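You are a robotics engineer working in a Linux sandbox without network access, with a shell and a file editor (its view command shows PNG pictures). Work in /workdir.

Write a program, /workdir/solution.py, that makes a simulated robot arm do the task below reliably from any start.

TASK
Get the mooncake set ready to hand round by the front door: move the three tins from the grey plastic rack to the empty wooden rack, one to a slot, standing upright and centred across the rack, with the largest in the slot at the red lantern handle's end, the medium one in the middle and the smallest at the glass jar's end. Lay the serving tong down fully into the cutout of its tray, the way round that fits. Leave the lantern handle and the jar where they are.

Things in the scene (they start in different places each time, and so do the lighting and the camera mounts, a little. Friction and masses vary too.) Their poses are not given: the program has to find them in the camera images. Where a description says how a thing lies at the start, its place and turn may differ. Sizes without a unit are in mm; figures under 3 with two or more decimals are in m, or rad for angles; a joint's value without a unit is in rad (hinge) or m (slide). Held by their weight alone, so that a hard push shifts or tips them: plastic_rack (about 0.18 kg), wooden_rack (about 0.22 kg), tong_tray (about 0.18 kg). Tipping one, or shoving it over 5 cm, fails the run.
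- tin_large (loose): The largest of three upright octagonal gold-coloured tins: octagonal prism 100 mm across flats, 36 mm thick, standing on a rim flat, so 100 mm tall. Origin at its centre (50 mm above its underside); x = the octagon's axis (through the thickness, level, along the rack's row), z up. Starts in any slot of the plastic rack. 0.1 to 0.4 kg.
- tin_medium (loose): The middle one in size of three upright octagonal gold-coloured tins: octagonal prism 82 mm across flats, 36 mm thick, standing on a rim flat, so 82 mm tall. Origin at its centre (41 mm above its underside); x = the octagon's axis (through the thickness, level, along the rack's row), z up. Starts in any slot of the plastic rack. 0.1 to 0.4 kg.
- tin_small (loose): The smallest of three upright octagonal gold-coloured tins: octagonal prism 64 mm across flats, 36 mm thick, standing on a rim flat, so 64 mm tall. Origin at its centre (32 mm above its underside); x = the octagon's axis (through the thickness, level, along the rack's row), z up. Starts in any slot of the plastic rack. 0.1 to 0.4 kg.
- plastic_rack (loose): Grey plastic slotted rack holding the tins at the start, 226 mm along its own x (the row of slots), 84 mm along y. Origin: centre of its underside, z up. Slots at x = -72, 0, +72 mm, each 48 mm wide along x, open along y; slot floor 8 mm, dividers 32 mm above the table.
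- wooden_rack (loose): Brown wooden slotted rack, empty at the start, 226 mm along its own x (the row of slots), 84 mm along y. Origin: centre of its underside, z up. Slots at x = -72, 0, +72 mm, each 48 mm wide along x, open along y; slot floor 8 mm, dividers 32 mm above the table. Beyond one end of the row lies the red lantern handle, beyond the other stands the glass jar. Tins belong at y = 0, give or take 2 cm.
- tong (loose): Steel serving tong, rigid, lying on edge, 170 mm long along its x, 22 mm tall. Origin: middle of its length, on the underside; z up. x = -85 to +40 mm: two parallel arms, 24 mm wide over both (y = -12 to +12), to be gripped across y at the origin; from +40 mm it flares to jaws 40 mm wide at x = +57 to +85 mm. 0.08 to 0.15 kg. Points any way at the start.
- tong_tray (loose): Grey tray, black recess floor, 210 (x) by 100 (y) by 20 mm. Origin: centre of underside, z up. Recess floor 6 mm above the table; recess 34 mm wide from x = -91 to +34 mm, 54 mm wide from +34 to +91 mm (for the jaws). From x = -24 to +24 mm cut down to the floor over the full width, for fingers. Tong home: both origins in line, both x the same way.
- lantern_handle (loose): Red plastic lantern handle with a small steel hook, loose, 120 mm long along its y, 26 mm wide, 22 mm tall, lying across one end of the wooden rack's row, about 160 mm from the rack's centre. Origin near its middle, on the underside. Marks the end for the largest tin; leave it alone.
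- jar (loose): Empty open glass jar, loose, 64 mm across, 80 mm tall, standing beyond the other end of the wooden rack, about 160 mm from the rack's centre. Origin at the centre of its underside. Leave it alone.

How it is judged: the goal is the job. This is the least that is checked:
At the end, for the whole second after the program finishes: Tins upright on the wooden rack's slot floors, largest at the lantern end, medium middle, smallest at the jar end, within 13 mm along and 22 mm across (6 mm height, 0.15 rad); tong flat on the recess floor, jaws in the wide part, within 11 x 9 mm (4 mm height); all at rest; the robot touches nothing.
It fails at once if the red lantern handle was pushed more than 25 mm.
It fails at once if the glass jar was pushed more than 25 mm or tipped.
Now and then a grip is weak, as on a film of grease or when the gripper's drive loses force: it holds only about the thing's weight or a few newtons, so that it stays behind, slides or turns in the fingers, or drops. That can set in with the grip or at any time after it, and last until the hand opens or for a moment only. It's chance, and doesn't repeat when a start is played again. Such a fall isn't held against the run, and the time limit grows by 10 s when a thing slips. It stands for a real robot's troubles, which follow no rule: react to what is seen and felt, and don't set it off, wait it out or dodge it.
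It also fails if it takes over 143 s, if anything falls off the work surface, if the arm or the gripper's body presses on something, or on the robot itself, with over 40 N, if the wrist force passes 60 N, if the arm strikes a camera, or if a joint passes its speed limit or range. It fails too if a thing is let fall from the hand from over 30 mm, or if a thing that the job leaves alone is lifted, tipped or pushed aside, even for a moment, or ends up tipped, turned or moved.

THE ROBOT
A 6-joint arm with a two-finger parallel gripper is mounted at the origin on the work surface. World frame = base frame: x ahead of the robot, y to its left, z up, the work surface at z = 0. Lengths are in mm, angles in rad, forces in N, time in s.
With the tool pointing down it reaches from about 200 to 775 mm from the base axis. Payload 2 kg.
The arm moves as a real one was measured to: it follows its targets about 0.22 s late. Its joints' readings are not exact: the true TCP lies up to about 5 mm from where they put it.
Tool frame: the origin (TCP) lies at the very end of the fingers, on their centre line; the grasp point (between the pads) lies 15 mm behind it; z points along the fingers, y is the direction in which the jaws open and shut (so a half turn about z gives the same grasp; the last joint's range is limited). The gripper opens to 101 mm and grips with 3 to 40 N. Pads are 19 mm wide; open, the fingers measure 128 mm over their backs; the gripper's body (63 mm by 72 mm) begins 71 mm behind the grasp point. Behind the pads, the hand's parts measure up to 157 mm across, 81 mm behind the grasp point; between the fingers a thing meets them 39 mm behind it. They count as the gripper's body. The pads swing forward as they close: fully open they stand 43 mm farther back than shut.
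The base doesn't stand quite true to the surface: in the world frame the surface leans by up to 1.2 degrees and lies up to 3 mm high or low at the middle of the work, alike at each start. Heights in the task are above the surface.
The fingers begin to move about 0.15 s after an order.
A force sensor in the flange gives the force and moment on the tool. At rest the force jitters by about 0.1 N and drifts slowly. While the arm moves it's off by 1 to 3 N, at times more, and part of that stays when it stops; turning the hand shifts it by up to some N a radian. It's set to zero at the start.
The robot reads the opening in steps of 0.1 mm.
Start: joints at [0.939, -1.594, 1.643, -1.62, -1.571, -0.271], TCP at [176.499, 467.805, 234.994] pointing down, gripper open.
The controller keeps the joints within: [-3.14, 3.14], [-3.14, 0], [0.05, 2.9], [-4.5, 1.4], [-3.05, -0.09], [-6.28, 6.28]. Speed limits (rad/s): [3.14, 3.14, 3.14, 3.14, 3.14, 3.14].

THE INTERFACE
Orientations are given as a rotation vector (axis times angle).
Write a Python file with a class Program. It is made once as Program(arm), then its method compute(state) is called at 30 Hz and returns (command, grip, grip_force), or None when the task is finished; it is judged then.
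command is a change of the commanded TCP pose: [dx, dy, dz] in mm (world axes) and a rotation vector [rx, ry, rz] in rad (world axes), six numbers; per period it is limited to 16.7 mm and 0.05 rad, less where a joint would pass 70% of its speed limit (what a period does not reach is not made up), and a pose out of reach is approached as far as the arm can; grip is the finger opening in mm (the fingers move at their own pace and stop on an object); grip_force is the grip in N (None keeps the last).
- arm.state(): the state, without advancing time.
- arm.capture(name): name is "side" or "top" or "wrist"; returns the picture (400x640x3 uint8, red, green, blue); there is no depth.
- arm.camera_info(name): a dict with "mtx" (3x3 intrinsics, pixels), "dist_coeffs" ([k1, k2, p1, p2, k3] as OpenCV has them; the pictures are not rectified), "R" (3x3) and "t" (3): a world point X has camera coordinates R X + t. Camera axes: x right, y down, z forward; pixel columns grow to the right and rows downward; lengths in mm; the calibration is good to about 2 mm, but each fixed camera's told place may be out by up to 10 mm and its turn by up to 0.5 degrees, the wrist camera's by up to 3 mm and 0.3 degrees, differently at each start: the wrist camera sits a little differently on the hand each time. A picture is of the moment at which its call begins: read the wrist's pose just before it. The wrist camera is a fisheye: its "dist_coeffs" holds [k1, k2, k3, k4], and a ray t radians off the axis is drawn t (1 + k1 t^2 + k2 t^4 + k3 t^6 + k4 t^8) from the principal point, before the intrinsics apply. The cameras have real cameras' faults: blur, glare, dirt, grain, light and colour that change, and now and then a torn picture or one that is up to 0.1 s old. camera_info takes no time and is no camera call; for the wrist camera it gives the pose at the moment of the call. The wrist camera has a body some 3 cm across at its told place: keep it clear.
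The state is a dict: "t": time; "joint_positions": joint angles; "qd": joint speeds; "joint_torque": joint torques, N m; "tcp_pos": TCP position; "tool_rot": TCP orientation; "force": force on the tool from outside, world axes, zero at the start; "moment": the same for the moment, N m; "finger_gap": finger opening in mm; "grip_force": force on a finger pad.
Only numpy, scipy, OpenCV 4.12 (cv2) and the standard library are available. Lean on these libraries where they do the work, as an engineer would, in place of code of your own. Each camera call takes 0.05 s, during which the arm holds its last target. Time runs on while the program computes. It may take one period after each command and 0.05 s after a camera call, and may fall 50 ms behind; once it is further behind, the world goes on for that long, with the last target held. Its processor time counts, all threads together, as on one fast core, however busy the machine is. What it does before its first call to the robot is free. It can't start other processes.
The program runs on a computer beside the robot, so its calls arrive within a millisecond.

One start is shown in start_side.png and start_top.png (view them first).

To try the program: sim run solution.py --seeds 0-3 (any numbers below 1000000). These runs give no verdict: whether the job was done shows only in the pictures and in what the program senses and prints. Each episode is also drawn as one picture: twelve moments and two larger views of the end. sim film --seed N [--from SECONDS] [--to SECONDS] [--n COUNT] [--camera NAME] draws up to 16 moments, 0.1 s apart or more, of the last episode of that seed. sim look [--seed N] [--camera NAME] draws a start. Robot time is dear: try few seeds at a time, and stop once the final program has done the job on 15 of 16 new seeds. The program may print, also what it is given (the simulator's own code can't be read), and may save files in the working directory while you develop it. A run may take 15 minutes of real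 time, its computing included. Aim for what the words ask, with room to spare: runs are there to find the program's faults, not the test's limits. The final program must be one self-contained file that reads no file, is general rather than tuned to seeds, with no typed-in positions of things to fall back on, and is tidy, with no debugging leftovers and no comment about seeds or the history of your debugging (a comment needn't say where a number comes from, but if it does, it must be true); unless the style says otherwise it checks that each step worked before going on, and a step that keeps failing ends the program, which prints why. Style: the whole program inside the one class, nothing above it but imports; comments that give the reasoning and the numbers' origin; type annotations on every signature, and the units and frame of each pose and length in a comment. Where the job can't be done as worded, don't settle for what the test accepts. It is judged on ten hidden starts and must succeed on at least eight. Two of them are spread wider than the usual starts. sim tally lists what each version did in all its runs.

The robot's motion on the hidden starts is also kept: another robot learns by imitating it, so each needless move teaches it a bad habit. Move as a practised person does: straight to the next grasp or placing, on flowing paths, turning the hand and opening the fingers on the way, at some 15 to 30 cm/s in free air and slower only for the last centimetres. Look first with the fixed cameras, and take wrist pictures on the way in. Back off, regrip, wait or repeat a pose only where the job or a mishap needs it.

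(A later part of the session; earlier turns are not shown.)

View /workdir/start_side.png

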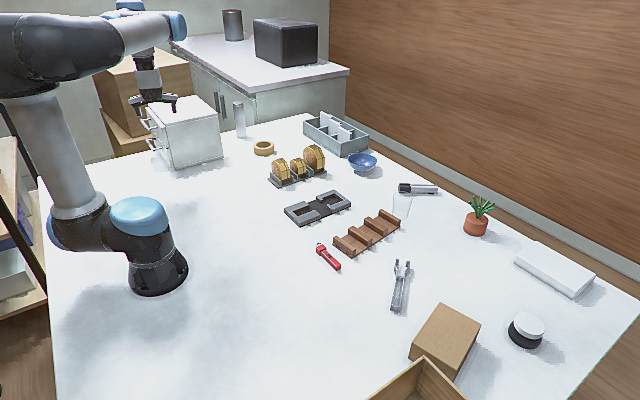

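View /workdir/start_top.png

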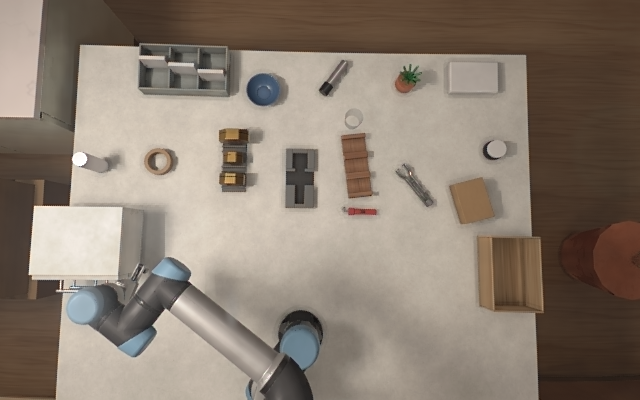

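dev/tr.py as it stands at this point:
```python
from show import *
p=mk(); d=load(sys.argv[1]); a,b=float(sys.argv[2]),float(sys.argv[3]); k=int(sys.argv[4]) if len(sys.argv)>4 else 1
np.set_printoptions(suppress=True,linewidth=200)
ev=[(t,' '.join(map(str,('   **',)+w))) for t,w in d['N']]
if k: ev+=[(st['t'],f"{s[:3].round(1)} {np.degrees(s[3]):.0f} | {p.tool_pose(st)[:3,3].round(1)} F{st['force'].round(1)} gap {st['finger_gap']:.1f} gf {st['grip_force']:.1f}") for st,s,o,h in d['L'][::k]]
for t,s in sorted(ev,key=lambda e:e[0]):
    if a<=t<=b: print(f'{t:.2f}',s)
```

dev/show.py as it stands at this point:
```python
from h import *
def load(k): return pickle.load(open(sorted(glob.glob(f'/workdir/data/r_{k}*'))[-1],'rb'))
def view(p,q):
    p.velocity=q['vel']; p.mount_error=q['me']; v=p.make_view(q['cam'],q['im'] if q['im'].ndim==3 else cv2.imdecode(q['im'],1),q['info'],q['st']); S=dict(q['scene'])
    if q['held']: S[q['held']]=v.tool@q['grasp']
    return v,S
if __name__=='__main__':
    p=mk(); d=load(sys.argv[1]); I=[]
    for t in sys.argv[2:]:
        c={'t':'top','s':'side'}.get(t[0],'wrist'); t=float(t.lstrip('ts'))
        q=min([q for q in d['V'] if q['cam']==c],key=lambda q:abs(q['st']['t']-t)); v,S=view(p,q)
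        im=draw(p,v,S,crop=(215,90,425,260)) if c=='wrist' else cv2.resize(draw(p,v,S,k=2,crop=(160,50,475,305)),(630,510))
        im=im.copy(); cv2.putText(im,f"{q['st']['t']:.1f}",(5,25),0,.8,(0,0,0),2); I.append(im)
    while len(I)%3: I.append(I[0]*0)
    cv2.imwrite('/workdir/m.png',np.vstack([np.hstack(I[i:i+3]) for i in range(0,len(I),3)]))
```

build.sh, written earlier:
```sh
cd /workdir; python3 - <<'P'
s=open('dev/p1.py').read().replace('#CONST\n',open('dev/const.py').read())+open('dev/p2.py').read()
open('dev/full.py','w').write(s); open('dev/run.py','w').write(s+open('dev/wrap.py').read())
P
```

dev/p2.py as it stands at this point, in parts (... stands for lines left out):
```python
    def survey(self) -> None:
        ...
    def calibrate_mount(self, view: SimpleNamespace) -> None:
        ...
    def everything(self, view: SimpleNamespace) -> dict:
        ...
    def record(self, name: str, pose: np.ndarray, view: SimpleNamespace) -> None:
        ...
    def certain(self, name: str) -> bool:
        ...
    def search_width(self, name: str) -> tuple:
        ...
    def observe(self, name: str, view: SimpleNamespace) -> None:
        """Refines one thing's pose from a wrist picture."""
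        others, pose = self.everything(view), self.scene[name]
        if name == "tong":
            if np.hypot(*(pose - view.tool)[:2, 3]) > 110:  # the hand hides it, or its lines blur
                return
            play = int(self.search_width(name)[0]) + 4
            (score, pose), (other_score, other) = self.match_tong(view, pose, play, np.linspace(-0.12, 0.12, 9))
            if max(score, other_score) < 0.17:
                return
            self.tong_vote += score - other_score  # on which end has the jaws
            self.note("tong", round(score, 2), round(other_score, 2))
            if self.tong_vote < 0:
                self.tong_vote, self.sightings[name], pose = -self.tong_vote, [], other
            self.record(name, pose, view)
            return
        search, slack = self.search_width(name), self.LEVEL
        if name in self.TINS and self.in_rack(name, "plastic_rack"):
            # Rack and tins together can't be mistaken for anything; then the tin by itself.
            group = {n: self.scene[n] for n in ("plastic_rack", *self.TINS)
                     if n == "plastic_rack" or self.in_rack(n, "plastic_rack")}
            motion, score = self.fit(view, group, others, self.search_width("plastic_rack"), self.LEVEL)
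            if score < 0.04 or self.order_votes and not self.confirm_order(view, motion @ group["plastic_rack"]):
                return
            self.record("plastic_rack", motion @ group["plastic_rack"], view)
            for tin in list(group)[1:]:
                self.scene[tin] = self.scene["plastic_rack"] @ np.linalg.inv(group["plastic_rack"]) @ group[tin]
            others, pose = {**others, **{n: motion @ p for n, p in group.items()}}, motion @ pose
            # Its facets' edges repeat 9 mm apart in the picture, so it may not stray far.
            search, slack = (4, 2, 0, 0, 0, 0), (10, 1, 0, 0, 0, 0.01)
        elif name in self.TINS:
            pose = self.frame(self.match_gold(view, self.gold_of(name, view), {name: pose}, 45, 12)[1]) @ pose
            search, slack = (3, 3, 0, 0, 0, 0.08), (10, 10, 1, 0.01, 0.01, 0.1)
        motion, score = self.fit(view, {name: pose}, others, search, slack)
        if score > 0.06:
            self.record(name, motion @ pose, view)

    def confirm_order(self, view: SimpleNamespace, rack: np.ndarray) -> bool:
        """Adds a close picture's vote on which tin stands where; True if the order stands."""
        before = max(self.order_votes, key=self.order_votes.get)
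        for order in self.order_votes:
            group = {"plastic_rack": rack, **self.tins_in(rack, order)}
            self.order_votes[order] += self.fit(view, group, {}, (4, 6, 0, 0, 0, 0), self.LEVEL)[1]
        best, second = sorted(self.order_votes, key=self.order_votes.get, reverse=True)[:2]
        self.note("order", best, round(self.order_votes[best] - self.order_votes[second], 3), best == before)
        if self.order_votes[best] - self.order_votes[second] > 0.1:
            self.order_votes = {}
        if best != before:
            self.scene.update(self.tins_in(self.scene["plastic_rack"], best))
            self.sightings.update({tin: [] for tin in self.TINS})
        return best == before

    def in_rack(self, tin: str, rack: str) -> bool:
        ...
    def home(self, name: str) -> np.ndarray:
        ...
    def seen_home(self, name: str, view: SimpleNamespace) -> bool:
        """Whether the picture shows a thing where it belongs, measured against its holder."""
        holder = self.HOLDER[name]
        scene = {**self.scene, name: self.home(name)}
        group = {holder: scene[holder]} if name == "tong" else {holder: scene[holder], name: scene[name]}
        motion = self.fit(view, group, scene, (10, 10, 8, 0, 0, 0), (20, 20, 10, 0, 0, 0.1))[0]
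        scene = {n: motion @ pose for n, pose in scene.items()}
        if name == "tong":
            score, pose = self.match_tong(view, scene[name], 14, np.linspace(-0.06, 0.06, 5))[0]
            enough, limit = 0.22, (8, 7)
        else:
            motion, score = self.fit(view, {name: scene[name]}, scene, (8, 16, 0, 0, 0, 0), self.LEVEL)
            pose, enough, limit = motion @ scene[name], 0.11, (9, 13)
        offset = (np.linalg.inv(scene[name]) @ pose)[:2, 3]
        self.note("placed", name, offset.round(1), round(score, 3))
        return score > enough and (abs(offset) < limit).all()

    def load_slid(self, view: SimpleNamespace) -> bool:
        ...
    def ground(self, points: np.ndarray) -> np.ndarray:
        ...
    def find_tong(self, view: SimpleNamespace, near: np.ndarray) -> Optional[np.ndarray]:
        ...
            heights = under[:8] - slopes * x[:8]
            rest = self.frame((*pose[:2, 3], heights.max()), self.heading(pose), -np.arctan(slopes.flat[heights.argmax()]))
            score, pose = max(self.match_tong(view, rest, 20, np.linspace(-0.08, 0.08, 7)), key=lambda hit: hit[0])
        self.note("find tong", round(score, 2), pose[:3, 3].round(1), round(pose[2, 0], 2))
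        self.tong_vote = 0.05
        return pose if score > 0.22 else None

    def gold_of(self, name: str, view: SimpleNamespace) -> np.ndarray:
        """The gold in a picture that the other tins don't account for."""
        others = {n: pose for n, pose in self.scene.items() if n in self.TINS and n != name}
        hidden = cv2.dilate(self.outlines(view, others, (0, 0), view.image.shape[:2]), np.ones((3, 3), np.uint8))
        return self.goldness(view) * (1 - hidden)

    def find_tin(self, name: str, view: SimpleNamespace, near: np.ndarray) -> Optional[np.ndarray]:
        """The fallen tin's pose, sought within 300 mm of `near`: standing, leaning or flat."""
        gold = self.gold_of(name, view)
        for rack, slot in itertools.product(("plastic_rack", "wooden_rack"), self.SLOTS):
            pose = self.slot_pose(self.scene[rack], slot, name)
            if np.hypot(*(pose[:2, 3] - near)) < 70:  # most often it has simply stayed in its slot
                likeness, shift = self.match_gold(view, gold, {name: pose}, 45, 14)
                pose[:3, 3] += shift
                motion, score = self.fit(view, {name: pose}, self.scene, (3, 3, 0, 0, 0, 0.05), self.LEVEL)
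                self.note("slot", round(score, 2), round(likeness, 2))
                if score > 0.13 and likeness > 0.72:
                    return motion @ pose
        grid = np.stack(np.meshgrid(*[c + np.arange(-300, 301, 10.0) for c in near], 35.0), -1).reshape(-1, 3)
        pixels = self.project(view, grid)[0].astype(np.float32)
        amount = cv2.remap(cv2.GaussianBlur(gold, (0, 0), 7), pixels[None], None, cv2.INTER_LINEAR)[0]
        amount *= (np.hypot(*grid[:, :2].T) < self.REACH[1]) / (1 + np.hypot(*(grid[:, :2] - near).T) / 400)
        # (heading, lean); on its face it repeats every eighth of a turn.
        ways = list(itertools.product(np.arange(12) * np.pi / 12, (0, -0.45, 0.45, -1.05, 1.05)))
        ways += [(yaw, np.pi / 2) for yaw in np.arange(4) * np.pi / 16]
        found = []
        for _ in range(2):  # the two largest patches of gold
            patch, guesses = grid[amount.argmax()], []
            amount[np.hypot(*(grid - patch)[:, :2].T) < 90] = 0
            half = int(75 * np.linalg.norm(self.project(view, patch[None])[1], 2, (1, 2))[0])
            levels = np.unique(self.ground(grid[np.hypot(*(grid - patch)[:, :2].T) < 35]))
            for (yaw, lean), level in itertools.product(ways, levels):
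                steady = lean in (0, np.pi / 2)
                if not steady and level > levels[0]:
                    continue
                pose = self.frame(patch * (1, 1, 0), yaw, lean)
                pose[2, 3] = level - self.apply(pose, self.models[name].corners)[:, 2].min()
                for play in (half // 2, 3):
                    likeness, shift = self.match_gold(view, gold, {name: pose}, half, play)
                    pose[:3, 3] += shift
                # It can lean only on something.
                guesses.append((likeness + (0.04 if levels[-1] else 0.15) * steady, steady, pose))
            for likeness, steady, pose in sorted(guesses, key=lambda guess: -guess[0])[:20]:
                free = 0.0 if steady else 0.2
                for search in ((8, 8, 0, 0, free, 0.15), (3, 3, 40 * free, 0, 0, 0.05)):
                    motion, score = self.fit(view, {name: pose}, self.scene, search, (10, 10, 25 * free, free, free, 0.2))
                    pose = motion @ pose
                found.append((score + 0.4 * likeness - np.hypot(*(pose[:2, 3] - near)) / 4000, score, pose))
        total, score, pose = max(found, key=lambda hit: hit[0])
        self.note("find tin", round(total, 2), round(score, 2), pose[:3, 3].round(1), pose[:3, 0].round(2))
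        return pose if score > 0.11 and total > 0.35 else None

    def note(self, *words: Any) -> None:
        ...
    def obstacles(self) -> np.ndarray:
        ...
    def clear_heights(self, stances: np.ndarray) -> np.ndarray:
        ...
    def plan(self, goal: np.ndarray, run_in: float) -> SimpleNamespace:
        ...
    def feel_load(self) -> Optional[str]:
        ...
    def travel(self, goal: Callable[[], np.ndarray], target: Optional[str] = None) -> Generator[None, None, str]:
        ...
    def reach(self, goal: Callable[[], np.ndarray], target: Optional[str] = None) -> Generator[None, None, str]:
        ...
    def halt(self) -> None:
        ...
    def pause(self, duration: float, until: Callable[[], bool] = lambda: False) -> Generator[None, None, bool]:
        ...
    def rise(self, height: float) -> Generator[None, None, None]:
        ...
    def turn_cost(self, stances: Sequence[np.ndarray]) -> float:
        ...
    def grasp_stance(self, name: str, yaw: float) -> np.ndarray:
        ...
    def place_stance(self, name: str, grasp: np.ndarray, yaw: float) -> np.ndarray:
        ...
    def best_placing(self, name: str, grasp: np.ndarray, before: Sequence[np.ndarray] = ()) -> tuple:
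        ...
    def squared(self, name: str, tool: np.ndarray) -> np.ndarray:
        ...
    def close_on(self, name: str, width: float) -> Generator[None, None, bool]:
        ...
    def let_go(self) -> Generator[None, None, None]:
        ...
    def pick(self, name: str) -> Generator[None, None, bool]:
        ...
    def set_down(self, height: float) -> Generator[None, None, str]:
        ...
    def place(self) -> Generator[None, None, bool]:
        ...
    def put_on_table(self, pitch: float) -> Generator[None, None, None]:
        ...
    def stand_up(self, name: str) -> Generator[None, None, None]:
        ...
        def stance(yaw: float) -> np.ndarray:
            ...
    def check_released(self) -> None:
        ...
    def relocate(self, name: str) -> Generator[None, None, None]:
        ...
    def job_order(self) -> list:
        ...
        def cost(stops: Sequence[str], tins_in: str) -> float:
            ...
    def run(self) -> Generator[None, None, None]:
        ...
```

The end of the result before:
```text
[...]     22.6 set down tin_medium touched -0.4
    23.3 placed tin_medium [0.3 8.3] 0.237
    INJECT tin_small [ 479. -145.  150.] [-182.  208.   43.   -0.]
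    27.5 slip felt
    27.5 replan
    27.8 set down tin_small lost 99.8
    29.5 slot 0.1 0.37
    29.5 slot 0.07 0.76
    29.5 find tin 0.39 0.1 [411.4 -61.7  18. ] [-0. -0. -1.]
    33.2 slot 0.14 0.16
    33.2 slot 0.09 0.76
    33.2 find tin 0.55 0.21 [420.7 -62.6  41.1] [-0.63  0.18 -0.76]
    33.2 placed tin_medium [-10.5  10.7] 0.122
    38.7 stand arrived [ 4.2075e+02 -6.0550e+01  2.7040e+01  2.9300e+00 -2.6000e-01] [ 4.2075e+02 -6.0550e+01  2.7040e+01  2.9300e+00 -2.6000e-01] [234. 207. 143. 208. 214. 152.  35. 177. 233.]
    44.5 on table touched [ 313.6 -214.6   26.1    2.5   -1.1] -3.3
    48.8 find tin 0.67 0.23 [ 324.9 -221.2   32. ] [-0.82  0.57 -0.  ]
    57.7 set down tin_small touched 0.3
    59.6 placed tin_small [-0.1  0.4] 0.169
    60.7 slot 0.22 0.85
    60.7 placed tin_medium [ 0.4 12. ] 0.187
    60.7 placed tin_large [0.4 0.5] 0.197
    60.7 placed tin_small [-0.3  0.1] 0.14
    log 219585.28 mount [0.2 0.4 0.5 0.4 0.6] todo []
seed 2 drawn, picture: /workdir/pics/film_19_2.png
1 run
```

```bash
cd /workdir; python3 dev/tr.py 219585 17 23.4 0; python3 dev/show.py 219585 18.3 18.8 23.3 29.4 33 35.5 48.3 59.6 60.5
```

View /workdir/m.png

```text
17.17    ** rec plastic_rack [ 538.9 -274.9   -0. ] -9.7 7.2 True
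17.62    ** rec plastic_rack [ 536.9 -289.5   -0. ] -9.1 10.7 True
17.62    ** rec tin_medium [ 537.4 -287.7   49. ] -9.1 10.7 True
17.90    ** rec plastic_rack [ 540.3 -278.5   -0. ] -9.1 6.5 True
17.90    ** rec tin_medium [ 540.5 -283.9   49. ] -6.9 6.6 True
18.12    ** rec plastic_rack [ 539.  -282.6   -0. ] -9.2 3.0 True
18.12    ** rec tin_medium [ 540.1 -287.5   49. ] -6.3 3.1 True
18.33    ** rec plastic_rack [ 538.9 -283.    -0. ] -9.3 2.5 True
18.33    ** rec tin_medium [ 540. -288.   49.] -5.8 2.5 True
18.95    ** arrived tin_medium 5 0.0 [ 0.76 -6.39 -0.    0.06  0.  ]
19.28    ** gripped tin_medium 35.64 20.50014692824334
20.52    ** rec wooden_rack [ 496.7 -103.5    0. ] -10.8 10.7 True
20.73    ** rec wooden_rack [495.8 -99.4   0. ] -10.7 5.4 True
20.95    ** rec wooden_rack [492.8 -94.1  -0. ] -11.1 2.7 True
21.17    ** rec wooden_rack [493.1 -96.1   0. ] -11.0 2.1 True
21.38    ** rec wooden_rack [493.5 -96.4   0. ] -11.1 2.1 True
22.07    ** arrived wooden_rack 5 0.0 [-0.88 -0.21 -0.    0.    0.  ]
22.57    ** set down tin_medium touched -0.4
23.33    ** placed tin_medium [0.3 8.3] 0.237
```

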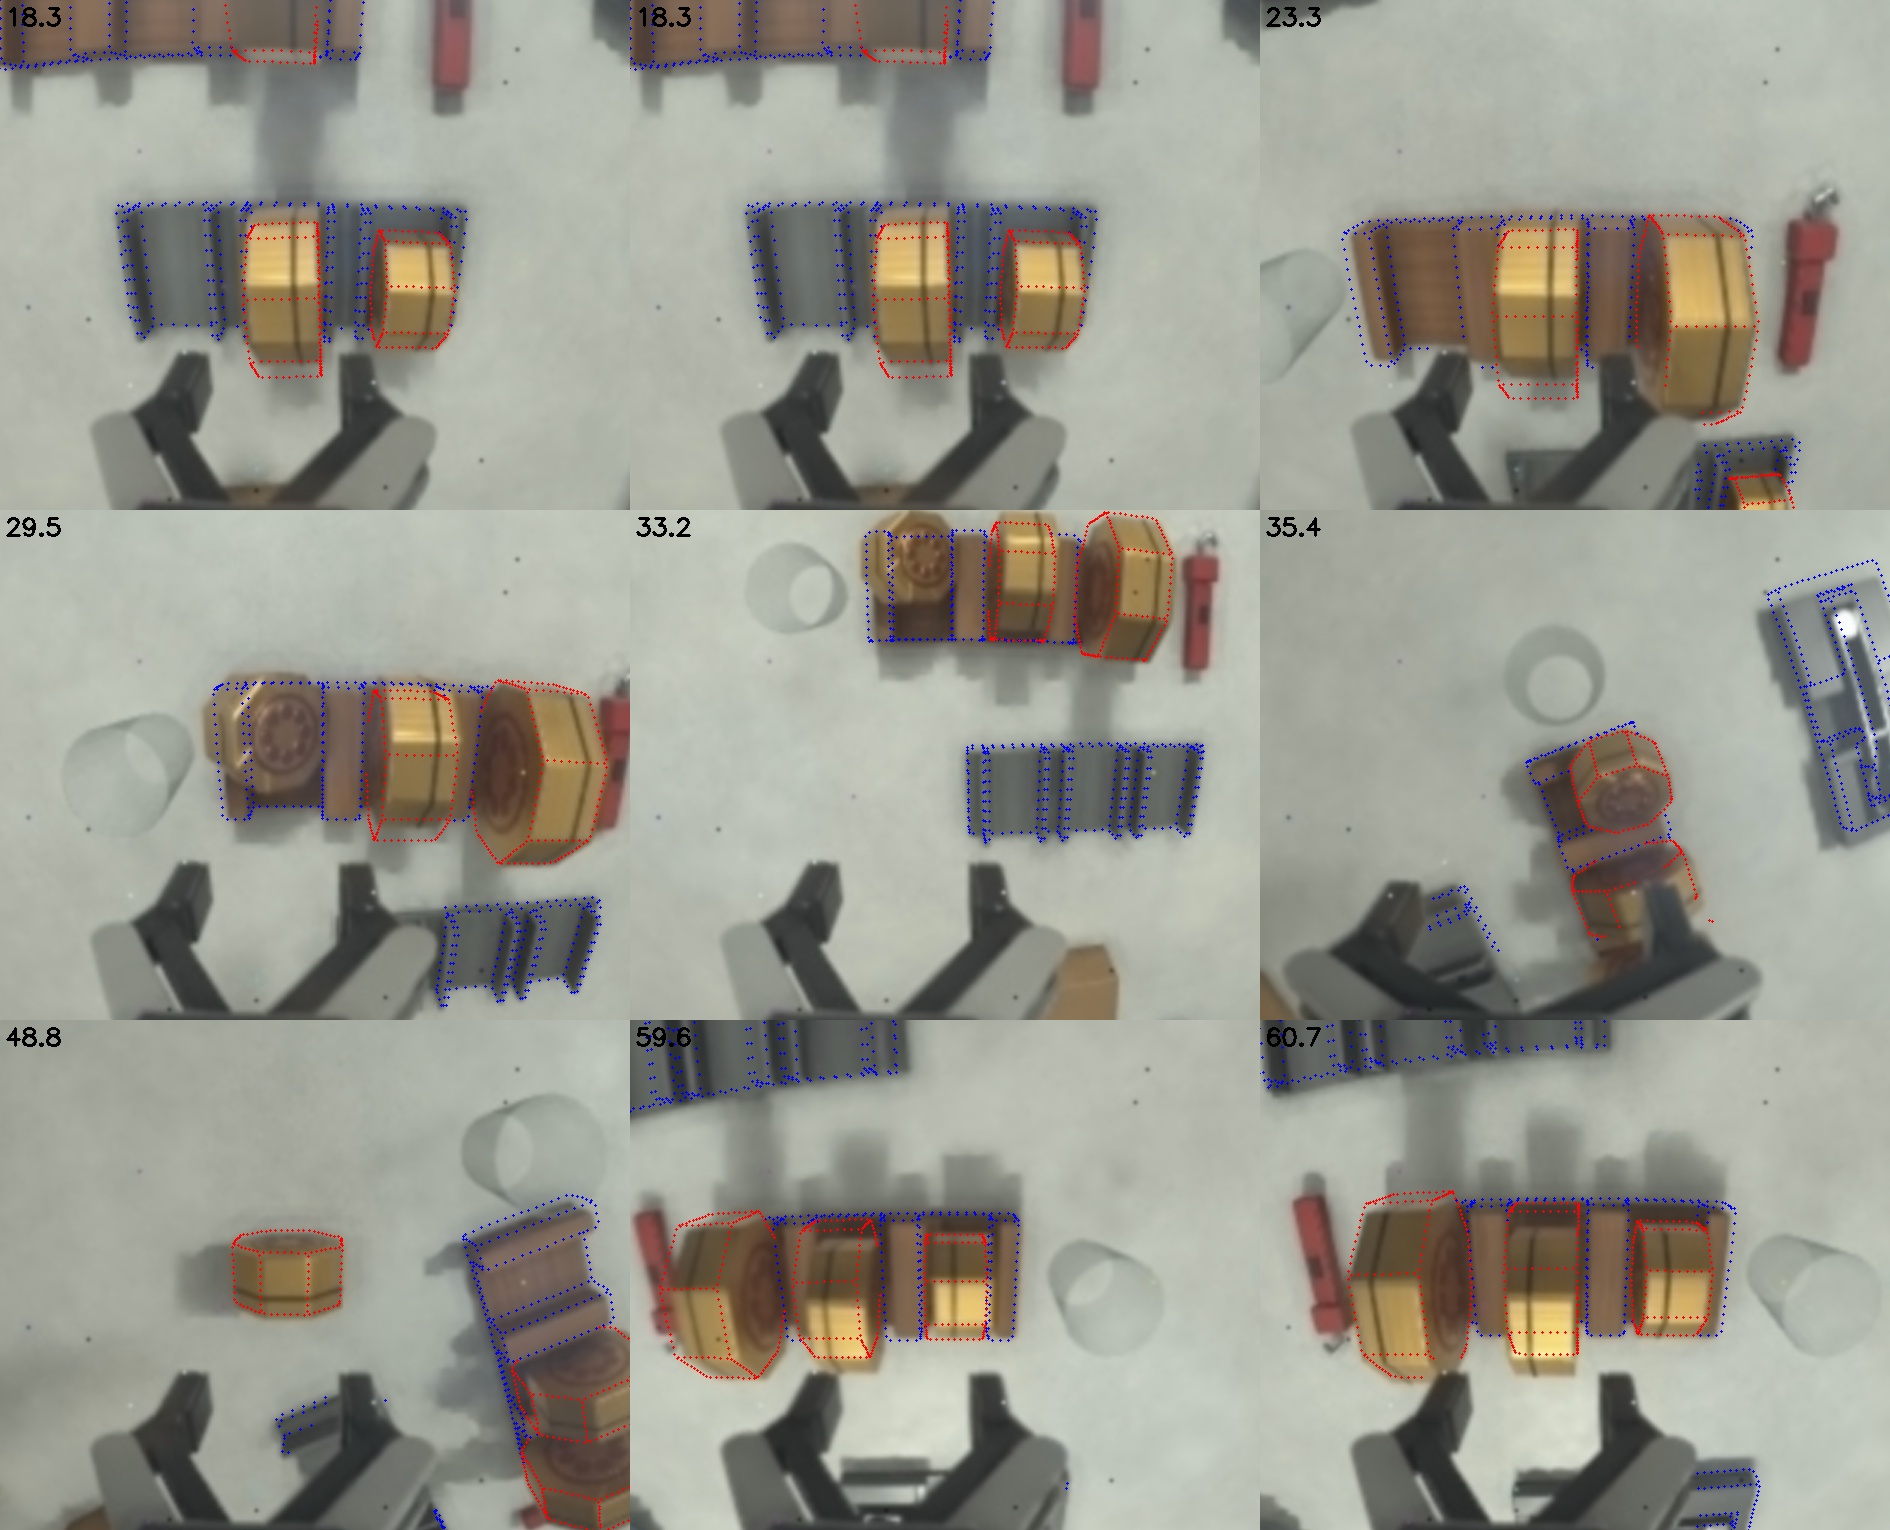

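```bash
cd /workdir; cat > dev/t9.py <<'E'
from show import *
p=mk(); I=[]
for f in sorted(glob.glob('data/r_*'))[1:]:
    d=pickle.load(open(f,'rb')); o=f[7:13]
    for t,w in d['N']:
        if w[0]=='arrived' and w[1] in p.TINS and t<30:
            n=w[1]; o+=' |'+n[4]
            Q=[q for q in d['V'] if q['cam']=='wrist' and q['st']['t']<t][-3:]
            for q in Q:
                v,p.scene=view(p,q)
                if not p.in_rack(n,'plastic_rack'): continue
                g={k:p.scene[k] for k in('plastic_rack',*p.TINS) if k=='plastic_rack' or p.in_rack(k,'plastic_rack')}
                R=g['plastic_rack']; g={k:(R if k=='plastic_rack' else p.slot_pose(R,72*round((np.linalg.inv(R)@T)[0,3]/72),k)) for k,T in g.items()}
                M,s=p.fit(v,g,{},(10,10,0,0,0,.03),p.LEVEL); p.scene.update({k:M@T for k,T in g.items()}); T=p.scene[n]
                t0=time.time(); gold=p.gold_of(n,v); gold=np.clip(gold,.06,.18); s,sh=p.match_gold(v,gold,{n:T},45,9); t0=time.time()-t0; e=T[:3,:3].T@sh
                M,s2=p.fit(v,{n:p.frame(sh)@T},p.scene,(3,0,0,0,0,0),(10,2,0,0,0,.01)); e2=(np.linalg.inv(T)@M@p.frame(sh)@T)[:2,3]
                o+=f' {e[0]:.0f},{e[1]:.0f}>{e2[0]:.0f},{e2[1]:.0f}({s:.2f})'
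            if n=='tin_medium' and len(I)<15:
                g=p.goldness(v); v.image=np.dstack([np.clip(g*700,0,255)]*3); I.append(draw(p,v,{n:M@p.frame(sh)@T},k=2,crop=(225,110,415,250)))
    print(o,f'{t0:.3f}')
I+=[I[0]*0]*5; cv2.imwrite('m.png',np.vstack([np.hstack(I[i:i+5]) for i in range(0,len(I)-5,5)]))
E
OMP_NUM_THREADS=1 python3 dev/t9.py
```

View /workdir/m.png

```text
218226 |l 0,13>0,11(0.89) 2,12>1,9(0.89) 2,11>1,10(0.89) |m -0,-2>0,-3(0.89) -0,-4>0,-5(0.88) -0,-3>0,-5(0.88) |s -4,0>-2,1(0.89) -2,0>-1,1(0.89) -2,0>-2,1(0.89) 0.020
218229 |l 4,-4>-1,-2(0.86) 4,-4>0,-2(0.88) 2,-6>-1,-2(0.87) |m 2,2>-2,1(0.85) 0,6>-1,1(0.86) -2,4>-1,1(0.87) |s 2,4>-0,2(0.87) 2,6>-0,2(0.88) 2,5>-0,2(0.87) 0.019
218233 |l 4,2>1,-0(0.82) 4,4>1,-0(0.83) 3,2>0,-1(0.83) |m 2,-4>-1,-2(0.87) 2,-6>-1,-4(0.86) -0,-5>-1,-6(0.85) |s 2,7>-0,6(0.87) 4,9>-1,7(0.84) 2,9>-1,7(0.86) 0.017
218238 |l -0,7>-0,-1(0.85) -2,6>-1,-0(0.87) -2,6>-0,-1(0.81) |m 0,11>0,3(0.80) 0,8>1,3(0.82) 0,9>1,3(0.82) |s -2,4>-0,-1(0.79) -2,4>-1,-1(0.78) -2,3>-1,-1(0.79) 0.017
218276 |l -2,2>-1,3(0.86) -0,4>-1,3(0.89) 2,4>-0,3(0.89) |m -0,-2>-1,-0(0.89) 2,0>-1,-1(0.89) -0,-2>-1,-0(0.88) 0.017
218295 |l 4,19>2,9(0.56) 4,14>3,8(0.53) 4,17>2,8(0.53) |m 16,-15>14,-17(0.14) 14,-4>17,-1(0.45) 5,-4>3,-0(0.51) |s 16,-4>17,1(0.38) 2,-2>-1,1(0.52) 2,-2>-0,1(0.56) 0.015
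218304 |l -0,-6>0,-1(0.80) -0,-6>-0,-0(0.83) -2,-6>-1,-0(0.80) |m -0,-6>-1,-2(0.85) -2,-7>-1,-2(0.82) -2,-7>-1,-2(0.83) |s -0,-2>-0,1(0.86) -0,-4>-1,1(0.84) -0,-5>-0,-0(0.81) 0.016
218311 |l -2,-2>-1,-1(0.81) -2,4>0,-1(0.73) -2,2>-1,-0(0.75) |m 2,-12>1,-10(0.80) 1,-13>1,-10(0.78) -1,-12>0,-10(0.75) 0.017
218934 |l 4,2>1,-0(0.83) 2,-0>-0,-0(0.85) 2,-0>-0,-1(0.83) |m 2,-4>-1,-2(0.87) 2,-2>-1,-2(0.86) -0,-5>-1,-6(0.86) |s 2,6>0,6(0.86) 2,9>-1,7(0.83) 0,7>-1,5(0.87) 0.016
218935 |l -2,0>-0,-1(0.79) -2,2>-1,-0(0.74) -2,2>-1,-0(0.75) |m -0,-12>0,-10(0.80) 1,-13>1,-10(0.78) -0,-13>1,-10(0.75) |s 0,6>-1,5(0.87) 1,7>-1,7(0.87) 0,5>-1,5(0.86) 0.017
218936 |l 2,13>1,10(0.88) 2,12>1,9(0.89) 0,13>1,9(0.89) |m -0,-4>0,-3(0.89) -0,-4>0,-4(0.89) 1,-5>0,-5(0.88) |s -4,-2>-2,1(0.89) -2,0>-1,1(0.89) -2,0>-1,1(0.89) 0.015
218977 |l -0,2>-1,2(0.90) 0,-2>-1,1(0.89) -0,2>-1,1(0.90) |m -0,-2>-2,-0(0.88) -0,-2>-1,-1(0.88) -2,0>-2,-1(0.87) |s -2,-2>-0,-3(0.89) -0,-5>-0,-4(0.89) 1,-5>0,-4(0.89) 0.016
219291 |l -2,4>-2,2(0.88) 2,6>0,4(0.88) -0,2>-1,3(0.89) |m -0,-2>-1,-1(0.89) -0,-2>-2,-0(0.88) -2,-4>-2,-0(0.87) |s -0,-4>0,-4(0.89) 1,-5>0,-4(0.89) 1,-5>1,-4(0.90) 0.017
219585 |l -0,4>-1,-0(0.87) -2,6>-0,-1(0.82) -2,5>-1,-1(0.84) |m 0,9>1,3(0.81) 0,8>1,3(0.83) 0,9>1,3(0.83) |s -4,4>-1,-1(0.78) -3,4>-2,-1(0.77) -2,4>-1,-1(0.79) 0.016
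```

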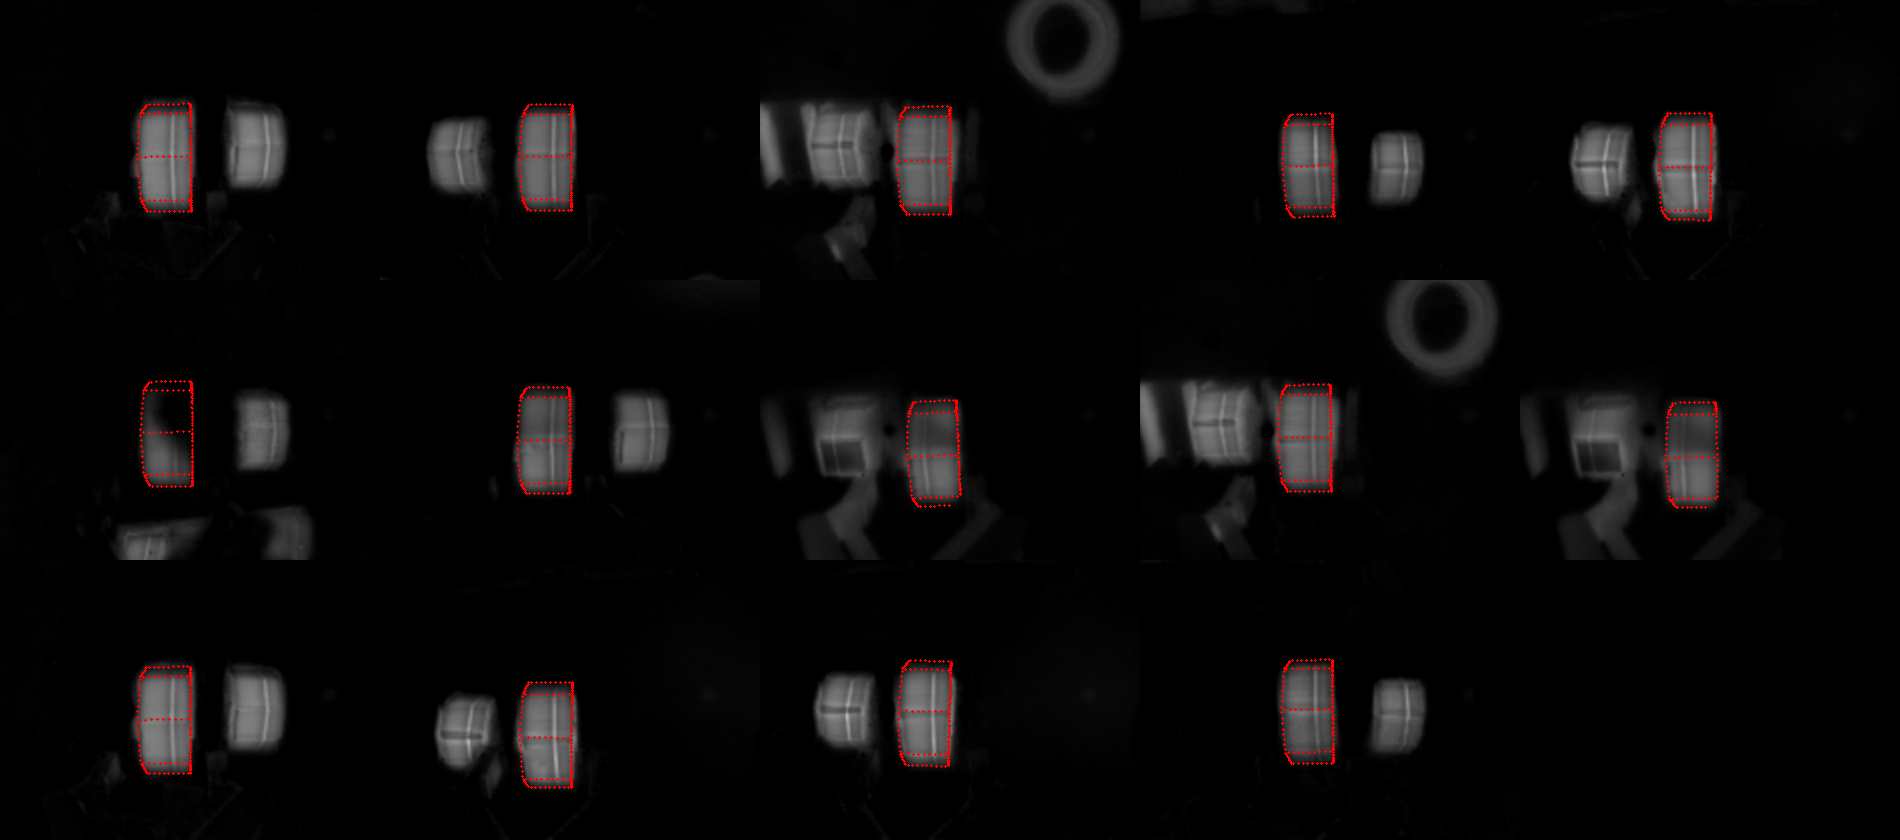

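```bash
cd /workdir; cat > dev/t10.py <<'E'
from show import *
p=mk(); I=[]
for k,n in [('218238','tin_large'),('218238','tin_medium'),('218304','tin_medium'),('218229','tin_small'),('218226','tin_large'),('218295','tin_large')]:
    d=load(k); t=[t for t,w in d['N'] if w[:2]==('arrived',n)][0]
    q=[q for q in d['V'] if q['cam']=='wrist' and q['st']['t']<t][-2]; v,p.scene=view(p,q); T=p.scene[n]
    g=np.clip(p.gold_of(n,v),.06,.18); s,sh=p.match_gold(v,g,{n:T},45,9); T=p.frame(sh)@T
    print(k,n,[round(p.fit(v,{n:T@p.frame((0,y,0))},p.scene,(3,0,0,0,0,0),(5,0,0,0,0,0))[1],2) for y in range(-14,15,2)])
    a=draw(p,v,{n:T},k=4,crop=(270,130,345,235)); v.image=np.dstack([(g-.06)*2100]*3); I+=[a,draw(p,v,{n:T},k=4,crop=(270,130,345,235))]
cv2.imwrite('m.png',np.vstack([np.hstack(I[i:i+6]) for i in (0,6)]))
E
OMP_NUM_THREADS=1 python3 dev/t10.py
```

View /workdir/m.png

```text
218238 tin_large [0.19, 0.16, 0.16, 0.22, 0.26, 0.22, 0.18, 0.11, 0.11, 0.11, 0.1, 0.11, 0.09, 0.07, 0.07]
218238 tin_medium [0.12, 0.11, 0.13, 0.19, 0.22, 0.19, 0.16, 0.13, 0.13, 0.15, 0.14, 0.14, 0.14, 0.12, 0.12]
218304 tin_medium [0.11, 0.11, 0.12, 0.14, 0.15, 0.15, 0.14, 0.12, 0.15, 0.21, 0.23, 0.19, 0.08, 0.12, 0.13]
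218229 tin_small [0.1, 0.09, 0.1, 0.11, 0.15, 0.19, 0.15, 0.13, 0.1, 0.12, 0.13, 0.11, 0.09, 0.07, 0.05]
218226 tin_large [0.1, 0.12, 0.08, 0.05, 0.09, 0.16, 0.19, 0.1, 0.08, 0.08, 0.07, 0.07, 0.09, 0.07, 0.08]
218295 tin_large [0.15, 0.11, 0.09, 0.12, 0.13, 0.12, 0.11, 0.09, 0.08, 0.09, 0.09, 0.1, 0.1, 0.1, 0.1]
```

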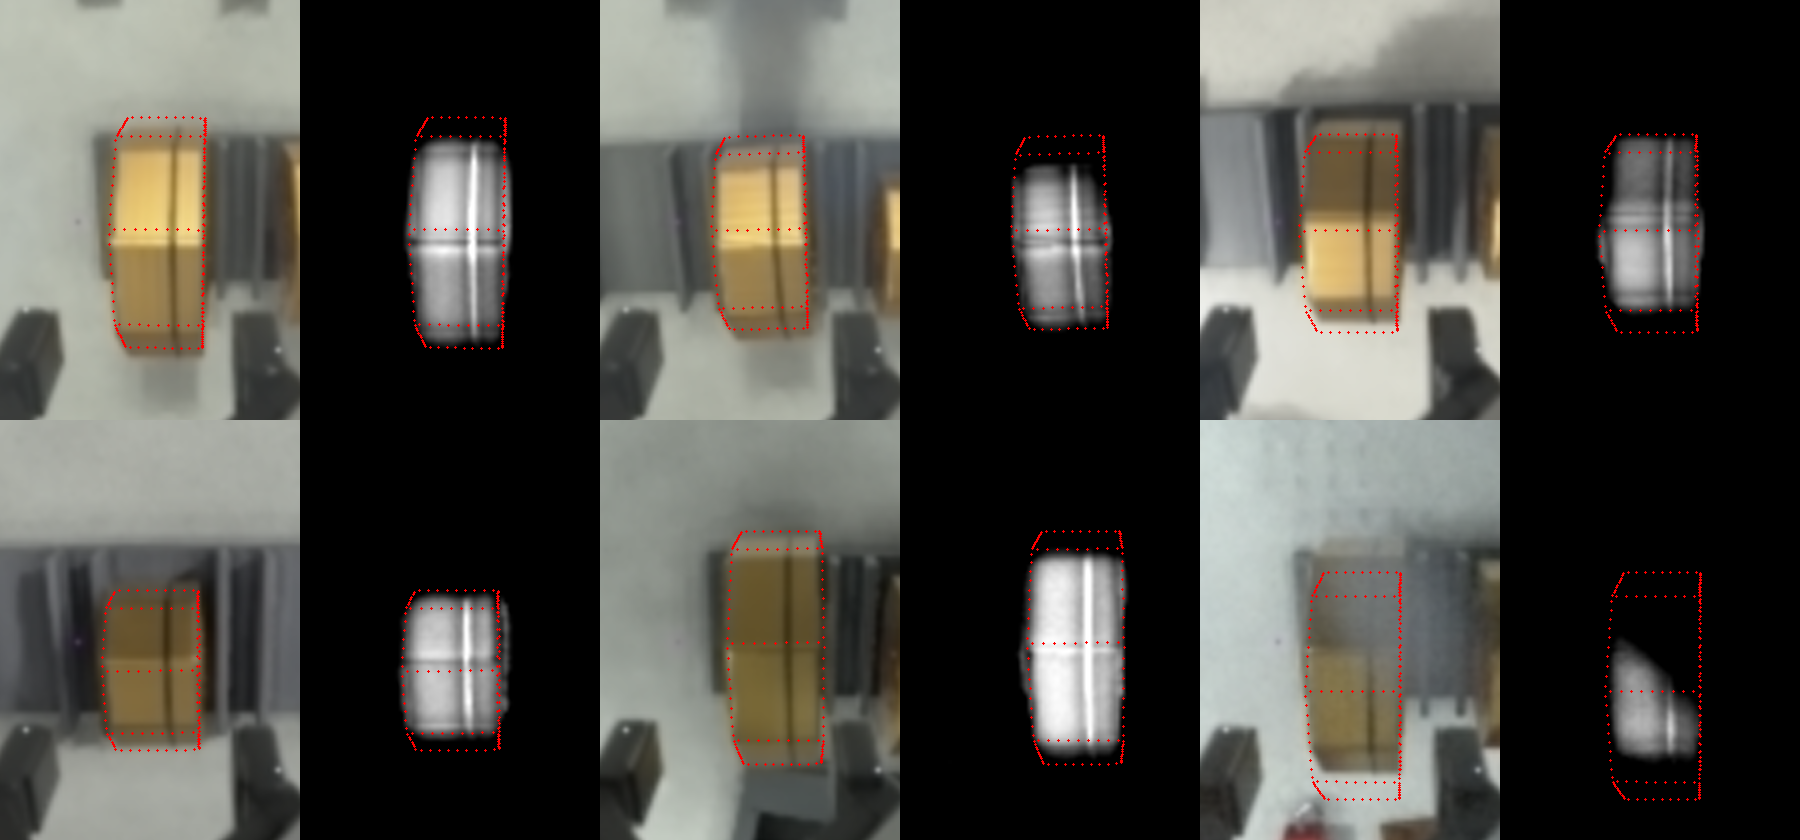

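```bash
cd /workdir; cat > dev/t9.py <<'E'
from show import *
p=mk(); I=[]
for f in sorted(glob.glob('data/r_*'))[1:]:
    d=pickle.load(open(f,'rb'))
    for t,w in d['N']:
        if w[0]=='arrived' and w[1] in p.TINS and t<30:
            n=w[1]; R_=[]
            Q=[q for q in d['V'] if q['cam']=='wrist' and q['st']['t']<t][-3:]
            for q in Q:
                v,p.scene=view(p,q)
                if not p.in_rack(n,'plastic_rack'): continue
                g={k:p.scene[k] for k in('plastic_rack',*p.TINS) if k=='plastic_rack' or p.in_rack(k,'plastic_rack')}
                R=g['plastic_rack']; g={k:(R if k=='plastic_rack' else p.slot_pose(R,72*round((np.linalg.inv(R)@T)[0,3]/72),k)) for k,T in g.items()}
                M,s=p.fit(v,g,{},(10,10,0,0,0,.03),p.LEVEL); p.scene.update({k:M@T for k,T in g.items()}); T=p.scene[n]
                gold=p.gold_of(n,v); s,sh=p.match_gold(v,gold,{n:T},45,9); sh=T[:3,1]*(T[:3,1]@sh)*(s>.65); G=p.frame(sh)@T; r=[]
                for T1,se in ((T,14),(G,6),(G,3)):
                    M,s2=p.fit(v,{n:T1},p.scene,(4,se,0,0,0,0),(10,5,0,0,0,.01)); r.append((np.linalg.inv(T)@M@T1)[1,3])
                R_.append(r+[T[:3,1]@sh])
            if R_: print(f[7:13],n[4],' | '.join(' '.join(f'{x:3.0f}' for x in c) for c in np.array(R_).T))
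E
OMP_NUM_THREADS=1 python3 dev/t9.py
```

```text
218226 l  11   9  10 |  11   9  10 |  11   9  10 |  11  10  12
218226 m  -3  -5  -5 |  -3  -5  -5 |  -3  -5  -5 |  -2  -2  -2
218226 s   1   1   1 |   1   1   1 |   1   1   1 |   2   2   2
218229 l  -1  -2  -2 |  -1  -2  -2 |  -1  -2  -2 |  -2  -2  -2
218229 m   1   1   2 |   1   1   2 |   1   1   2 |   2   2   2
218229 s   2   2   2 |   2   2   2 |   2   2   2 |   2   2   2
218233 l  -0  -0  -1 |  -0  -0  -1 |  -0  -0  -1 |   2   2   2
218233 m  -1  -4  -7 |  -1  -4  -7 |  -1  -4  -7 |  -2  -4  -5
218233 s   6   7   7 |   6   7   7 |   6   7   7 |   7   9   9
218238 l  -1  -0  -1 |  -1  -0  -1 |  -1  -0  -1 |   2   2  -0
218238 m   3   3   3 |   3   3   3 |   3   3   3 |   2   2   4
218238 s  -1  -1  -1 |  -1  -1  -1 |  -1  -1  -1 |  -2  -4  -2
218276 l   3   3   3 |   3   3   3 |   3   3   3 |   4   2   2
218276 m  -0  -1   0 |  -0  -1   0 |  -0  -1   0 |  -2   0   0
218295 l  -2  -2  -2 |  -2  -2  -2 |  -2  -2  -2 |  -2   0  -2
218295 m   0   0  -0 |   0   0  -0 |   0   0  -0 |  -6  -2  -2
218295 s   1   1   1 |   1   1   1 |   1   1   1 |   0  -0  -0
218304 l   0  -0  -0 |   0  -0  -0 |   0  -0  -0 |   2   0   0
218304 m  -2  -2  -1 |  -2  -2  -1 |  -2  -2  -1 |  -2  -2  -2
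218304 s   1   1   0 |   1   1   0 |   1   1   0 |   0   0   0
218311 l  -1  -1  -0 |  -1  -1  -0 |  -1  -1  -0 |   0   2   2
218311 m -10 -10 -10 | -10 -10 -10 | -10 -10 -10 |  -8  -8  -5
218934 l  -0  -0  -1 |  -0  -0  -1 |  -0  -0  -1 |   2  -0  -0
218934 m  -2  -2  -6 |  -2  -2  -6 |  -2  -2  -6 |  -2  -2  -5
218934 s   6   7   3 |   6   7   3 |   6   7   5 |   7   9   7
218935 l  -1  -0  -0 |  -1  -0  -0 |  -1  -1  -0 |   0   2   2
218935 m -10 -10 -10 | -10 -10 -10 | -10 -10 -10 |  -8  -8  -9
218935 s   5   7   5 |   6   7   5 |   6   7   5 |   6   6   3
218936 l  10   9   9 |  10   9   9 |  10   9   9 |  13  10  11
218936 m  -3  -4  -5 |  -3  -4  -5 |  -3  -4  -5 |  -2  -2  -2
218936 s   1   1   1 |   1   1   1 |   1   1   1 |   2   4   2
218977 l   2   1   1 |   2   1   1 |   2   1   1 |   0   0   0
218977 m  -0  -1  -1 |  -0  -1  -1 |  -0  -1  -1 |  -2  -2  -2
218977 s  -3  -4  -4 |  -3  -4  -4 |  -3  -4  -4 |  -4  -5  -5
219291 l   2   4   3 |   2   4   3 |   2   4   3 |   2   4   2
219291 m  -1  -0  -0 |  -1  -0  -0 |  -1  -0  -0 |  -2  -2  -2
219291 s  -4  -4  -3 |  -4  -4  -3 |  -4  -4  -3 |  -4  -4  -3
219585 l  -0  -1  -1 |  -0  -1  -1 |  -0  -1  -1 |   2  -0  -0
219585 m   3   3   3 |   3   3   3 |   3   3   3 |   4   4   4
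219585 s  -1  -1  -1 |  -1  -1  -1 |  -1  -1  -1 |  -2  -2  -4
```

```bash
cd /workdir; python3 - <<'E'
s=open('dev/p2.py').read()
a=s.index("        search, slack = self.search_width(name), self.LEVEL"); b=s.index("    def confirm_order(")
s=s[:a]+'''        if name not in self.TINS:
            motion, score = self.fit(view, {name: pose}, others, self.search_width(name), self.LEVEL)
            pose = motion @ pose
        elif self.in_rack(name, "plastic_rack"):
            # Rack and tins together can't be mistaken for anything; then the tin by itself.
            group = {n: self.scene[n] for n in ("plastic_rack", *self.TINS)
                     if n == "plastic_rack" or self.in_rack(n, "plastic_rack")}
            motion, score = self.fit(view, group, others, self.search_width("plastic_rack"), self.LEVEL)
            if score < 0.04 or self.order_votes and not self.confirm_order(view, motion @ group["plastic_rack"]):
                return
            self.record("plastic_rack", motion @ group["plastic_rack"], view)
            for tin in list(group)[1:]:
                self.scene[tin] = self.scene["plastic_rack"] @ np.linalg.inv(group["plastic_rack"]) @ group[tin]
            pose, score, _ = self.fit_tin(name, view, {**others, **{n: motion @ p for n, p in group.items()}}, 0.0)
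        else:
            pose, score, _ = self.fit_tin(name, view, others, 0.08)
        if score > 0.06:
            self.record(name, pose, view)

    def fit_tin(self, name: str, view: SimpleNamespace, scene: dict, turn: float) -> tuple:
        """(pose, edge score, likeness in colour) of a tin near its pose in `scene`, turned by up
        to `turn`. Its facets' edges repeat about 9 mm apart, so its colour places it first."""
        likeness, shift = self.match_gold(view, self.gold_of(name, view, scene), {name: scene[name]}, 45, 11)
        plain = likeness > 0.65  # glare or a smear on the lens can wash the colour out
        pose = self.frame(shift * plain) @ scene[name]
        motion, score = self.fit(view, {name: pose}, scene, (4, 5 if plain else 14, 0, 0, 0, turn), (10, 5, 0, 0, 0, turn))
        return motion @ pose, score, likeness

'''+s[b:]
s=s.replace("""            motion, score = self.fit(view, {name: scene[name]}, scene, (8, 16, 0, 0, 0, 0), self.LEVEL)
            pose, enough, limit = motion @ scene[name], 0.11, (9, 13)
""","""            pose, score, _ = self.fit_tin(name, view, scene, 0.03)
            enough, limit = 0.1, (9, 13)
""")
s=s.replace("def gold_of(self, name: str, view: SimpleNamespace) ->","def gold_of(self, name: str, view: SimpleNamespace, scene: dict) ->").replace("for n, pose in self.scene.items() if n in self.TINS and n != name}","for n, pose in scene.items() if n in self.TINS and n != name}")
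s=s.replace("        gold = self.gold_of(name, view)\n","")
a=s.index("                likeness, shift = self.match_gold(view, gold, {name: pose}, 45, 14)"); b=s.index("        grid = np.stack(np.meshgrid(*[c + np.arange(-300")
s=s[:a]+'''                pose, score, likeness = self.fit_tin(name, view, {**self.scene, name: pose}, 0.05)
                self.note("slot", round(score, 2), round(likeness, 2))
                if score > 0.14 and likeness > 0.72:
                    return pose
        gold = self.gold_of(name, view, self.scene)
'''+s[b:]
open('dev/p2.py','w').write(s)
E
sh dev/build.sh; sed -i 's/rank_orders/xx/' dev/t3.py; sim run dev/run.py --seeds 100-107
```

```text
seed 100: ran (31.62 s, 0.8 s of it while the program computed)
  peaks (forces smoothed over 0.04 s; joint_speed as a share of its limit): {'wrist_N': 11.4, 'joint_speed': 0.3}
  printed:
    8.8 set down tin_large touched 0.3
    9.6 placed tin_large [ 0.  -0.1] 0.227
    15.5 set down tin_medium touched 0.3
    16.3 placed tin_medium [0.3 1. ] 0.143
    22.4 set down tin_small touched 0.3
    23.1 placed tin_small [-0.3  2.7] 0.171
    28.9 set down tong touched 0.5
    30.2 placed tong [ 1. -1.] 0.424
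    log 219733.56 mount [-0.5 -0.3 -0.4 -0.1 -0.2] todo []
seed 101: ran (30.4 s, 0.65 s of it while the program computed)
  peaks (forces smoothed over 0.04 s; joint_speed as a share of its limit): {'wrist_N': 14.34, 'joint_speed': 0.53}
  printed:
    9.0 set down tong touched 0.0
    9.8 placed tong [-1.  1.] 0.503
    16.3 set down tin_large touched -0.2
    17.1 placed tin_large [0.6 0.7] 0.196
    21.7 set down tin_medium touched -0.1
    22.5 placed tin_medium [0.4 0.6] 0.185
    27.7 set down tin_small touched -0.1
    28.9 placed tin_small [-0.2  3. ] 0.157
    log 219734.58 mount [0.  0.3 0.3 0.2 0.2] todo []
seed 102: ran (31.28 s, 0.73 s of it while the program computed)
  peaks (forces smoothed over 0.04 s; joint_speed as a share of its limit): {'wrist_N': 16.28, 'joint_speed': 0.5}
  printed:
    7.1 set down tong touched 0.7
    7.9 placed tong [-0. -0.] 0.366
    15.8 set down tin_large touched -0.3
    16.6 placed tin_large [1.6 1.5] 0.196
    22.1 set down tin_medium touched -0.3
    22.9 placed tin_medium [0.7 2.9] 0.182
    28.6 set down tin_small touched -0.5
    29.8 placed tin_small [0.3 3.6] 0.194
    log 219735.67 mount [-0.5 -0.4 -0.3 -0.4 -0.4] todo []
seed 103: ran (41.77 s, 0.73 s of it while the program computed)
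  peaks (forces smoothed over 0.04 s; joint_speed as a share of its limit): {'wrist_N': 11.7, 'joint_speed': 0.34}
  printed:
    8.5 set down tin_large touched -0.5
    9.3 placed tin_large [1.  0.2] 0.255
    17.2 set down tin_medium touched -0.4
    18.0 placed tin_medium [ 0. -1.] 0.227
    26.2 set down tin_small touched -0.4
    27.0 placed tin_small [ 0.4 -1. ] 0.213
    31.9 slip felt
    31.9 replan
    35.3 set down tong touched 12.3
    39.1 set down tong touched 10.7
    40.3 placed tong [-0.  1.] 0.341
    log 219748.79 mount [1.2 1.4 1.3 1.4 1.3] todo []
seed 104: ran (32.01 s, 0.84 s of it while the program computed)
  peaks (forces smoothed over 0.04 s; joint_speed as a share of its limit): {'wrist_N': 22.48, 'joint_speed': 0.35}
  printed:
    7.7 set down tong touched 0.4
    8.4 placed tong [ 1. -1.] 0.446
    15.0 set down tin_large touched -0.2
    15.8 placed tin_large [-0.5 -0.3] 0.241
    21.9 set down tin_medium touched -0.2
    22.7 placed tin_medium [-0.1 -0.6] 0.186
    28.9 slip felt
    29.3 set down tin_small touched -4.9
    30.6 placed tin_small [-0.2 -0.2] 0.212
    log 219785.68 mount [-0.9 -0.6 -0.7 -0.6 -0.7] todo []
seed 105: ran (31.31 s, 0.69 s of it while the program computed)
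  peaks (forces smoothed over 0.04 s; joint_speed as a share of its limit): {'wrist_N': 13.0, 'joint_speed': 0.52}
  printed:
    7.3 set down tin_large touched 0.6
    8.1 placed tin_large [0.3 0.4] 0.263
    13.0 set down tin_medium touched 0.4
    13.7 placed tin_medium [-0.   1.5] 0.236
    18.8 set down tin_small touched 0.4
    19.6 placed tin_small [-0.6  0.3] 0.201
    28.6 set down tong touched -0.8
    29.9 placed tong [ 1. -1.] 0.466
    log 219783.97 mount [2.5 2.3 2.6 2.5 2.5] todo []
seed 106: ran (34.48 s, 0.77 s of it while the program computed)
  peaks (forces smoothed over 0.04 s; joint_speed as a share of its limit): {'wrist_N': 14.32, 'joint_speed': 0.53}
  printed:
    9.2 set down tong touched -0.8
    9.9 placed tong [-0. -0.] 0.585
    17.1 set down tin_large touched 2.9
    17.8 placed tin_large [1.  3.8] 0.189
    24.5 set down tin_medium touched 0.1
    25.2 placed tin_medium [ 0.6 -0.5] 0.156
    31.8 set down tin_small touched 0.0
    33.0 placed tin_small [0.1 0.1] 0.178
    log 219786.13 mount [0.1 0.4 0.3 0.4 0.4] todo []
seed 107: ran (32.24 s, 0.72 s of it while the program computed)
  peaks (forces smoothed over 0.04 s; joint_speed as a share of its limit): {'wrist_N': 19.6, 'joint_speed': 0.49}
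  printed:
    8.1 set down tong touched 1.7
    8.8 placed tong [-1.  0.] 0.203
    8.8 placed tong [-1.  1.] 0.221
    15.5 set down tin_large touched 0.7
    16.3 placed tin_large [1.1 0.9] 0.19
    22.4 set down tin_medium touched 0.6
    23.1 placed tin_medium [0.3 0.9] 0.273
    29.6 set down tin_small touched 0.4
    30.8 placed tin_small [0.2 0.6] 0.237
    log 219797.29 mount [0.9 0.8 0.7 0.7 0.8] todo []
seed 100 drawn, picture: /workdir/pics/film_27_100.png
seed 101 drawn, picture: /workdir/pics/film_27_101.png
seed 102 drawn, picture: /workdir/pics/film_27_102.png
seed 103 drawn, picture: /workdir/pics/film_27_103.png
seed 104 drawn, picture: /workdir/pics/film_27_104.png
seed 105 drawn, picture: /workdir/pics/film_27_105.png
seed 106 drawn, picture: /workdir/pics/film_27_106.png
seed 107 drawn, picture: /workdir/pics/film_27_107.png
8 run
```

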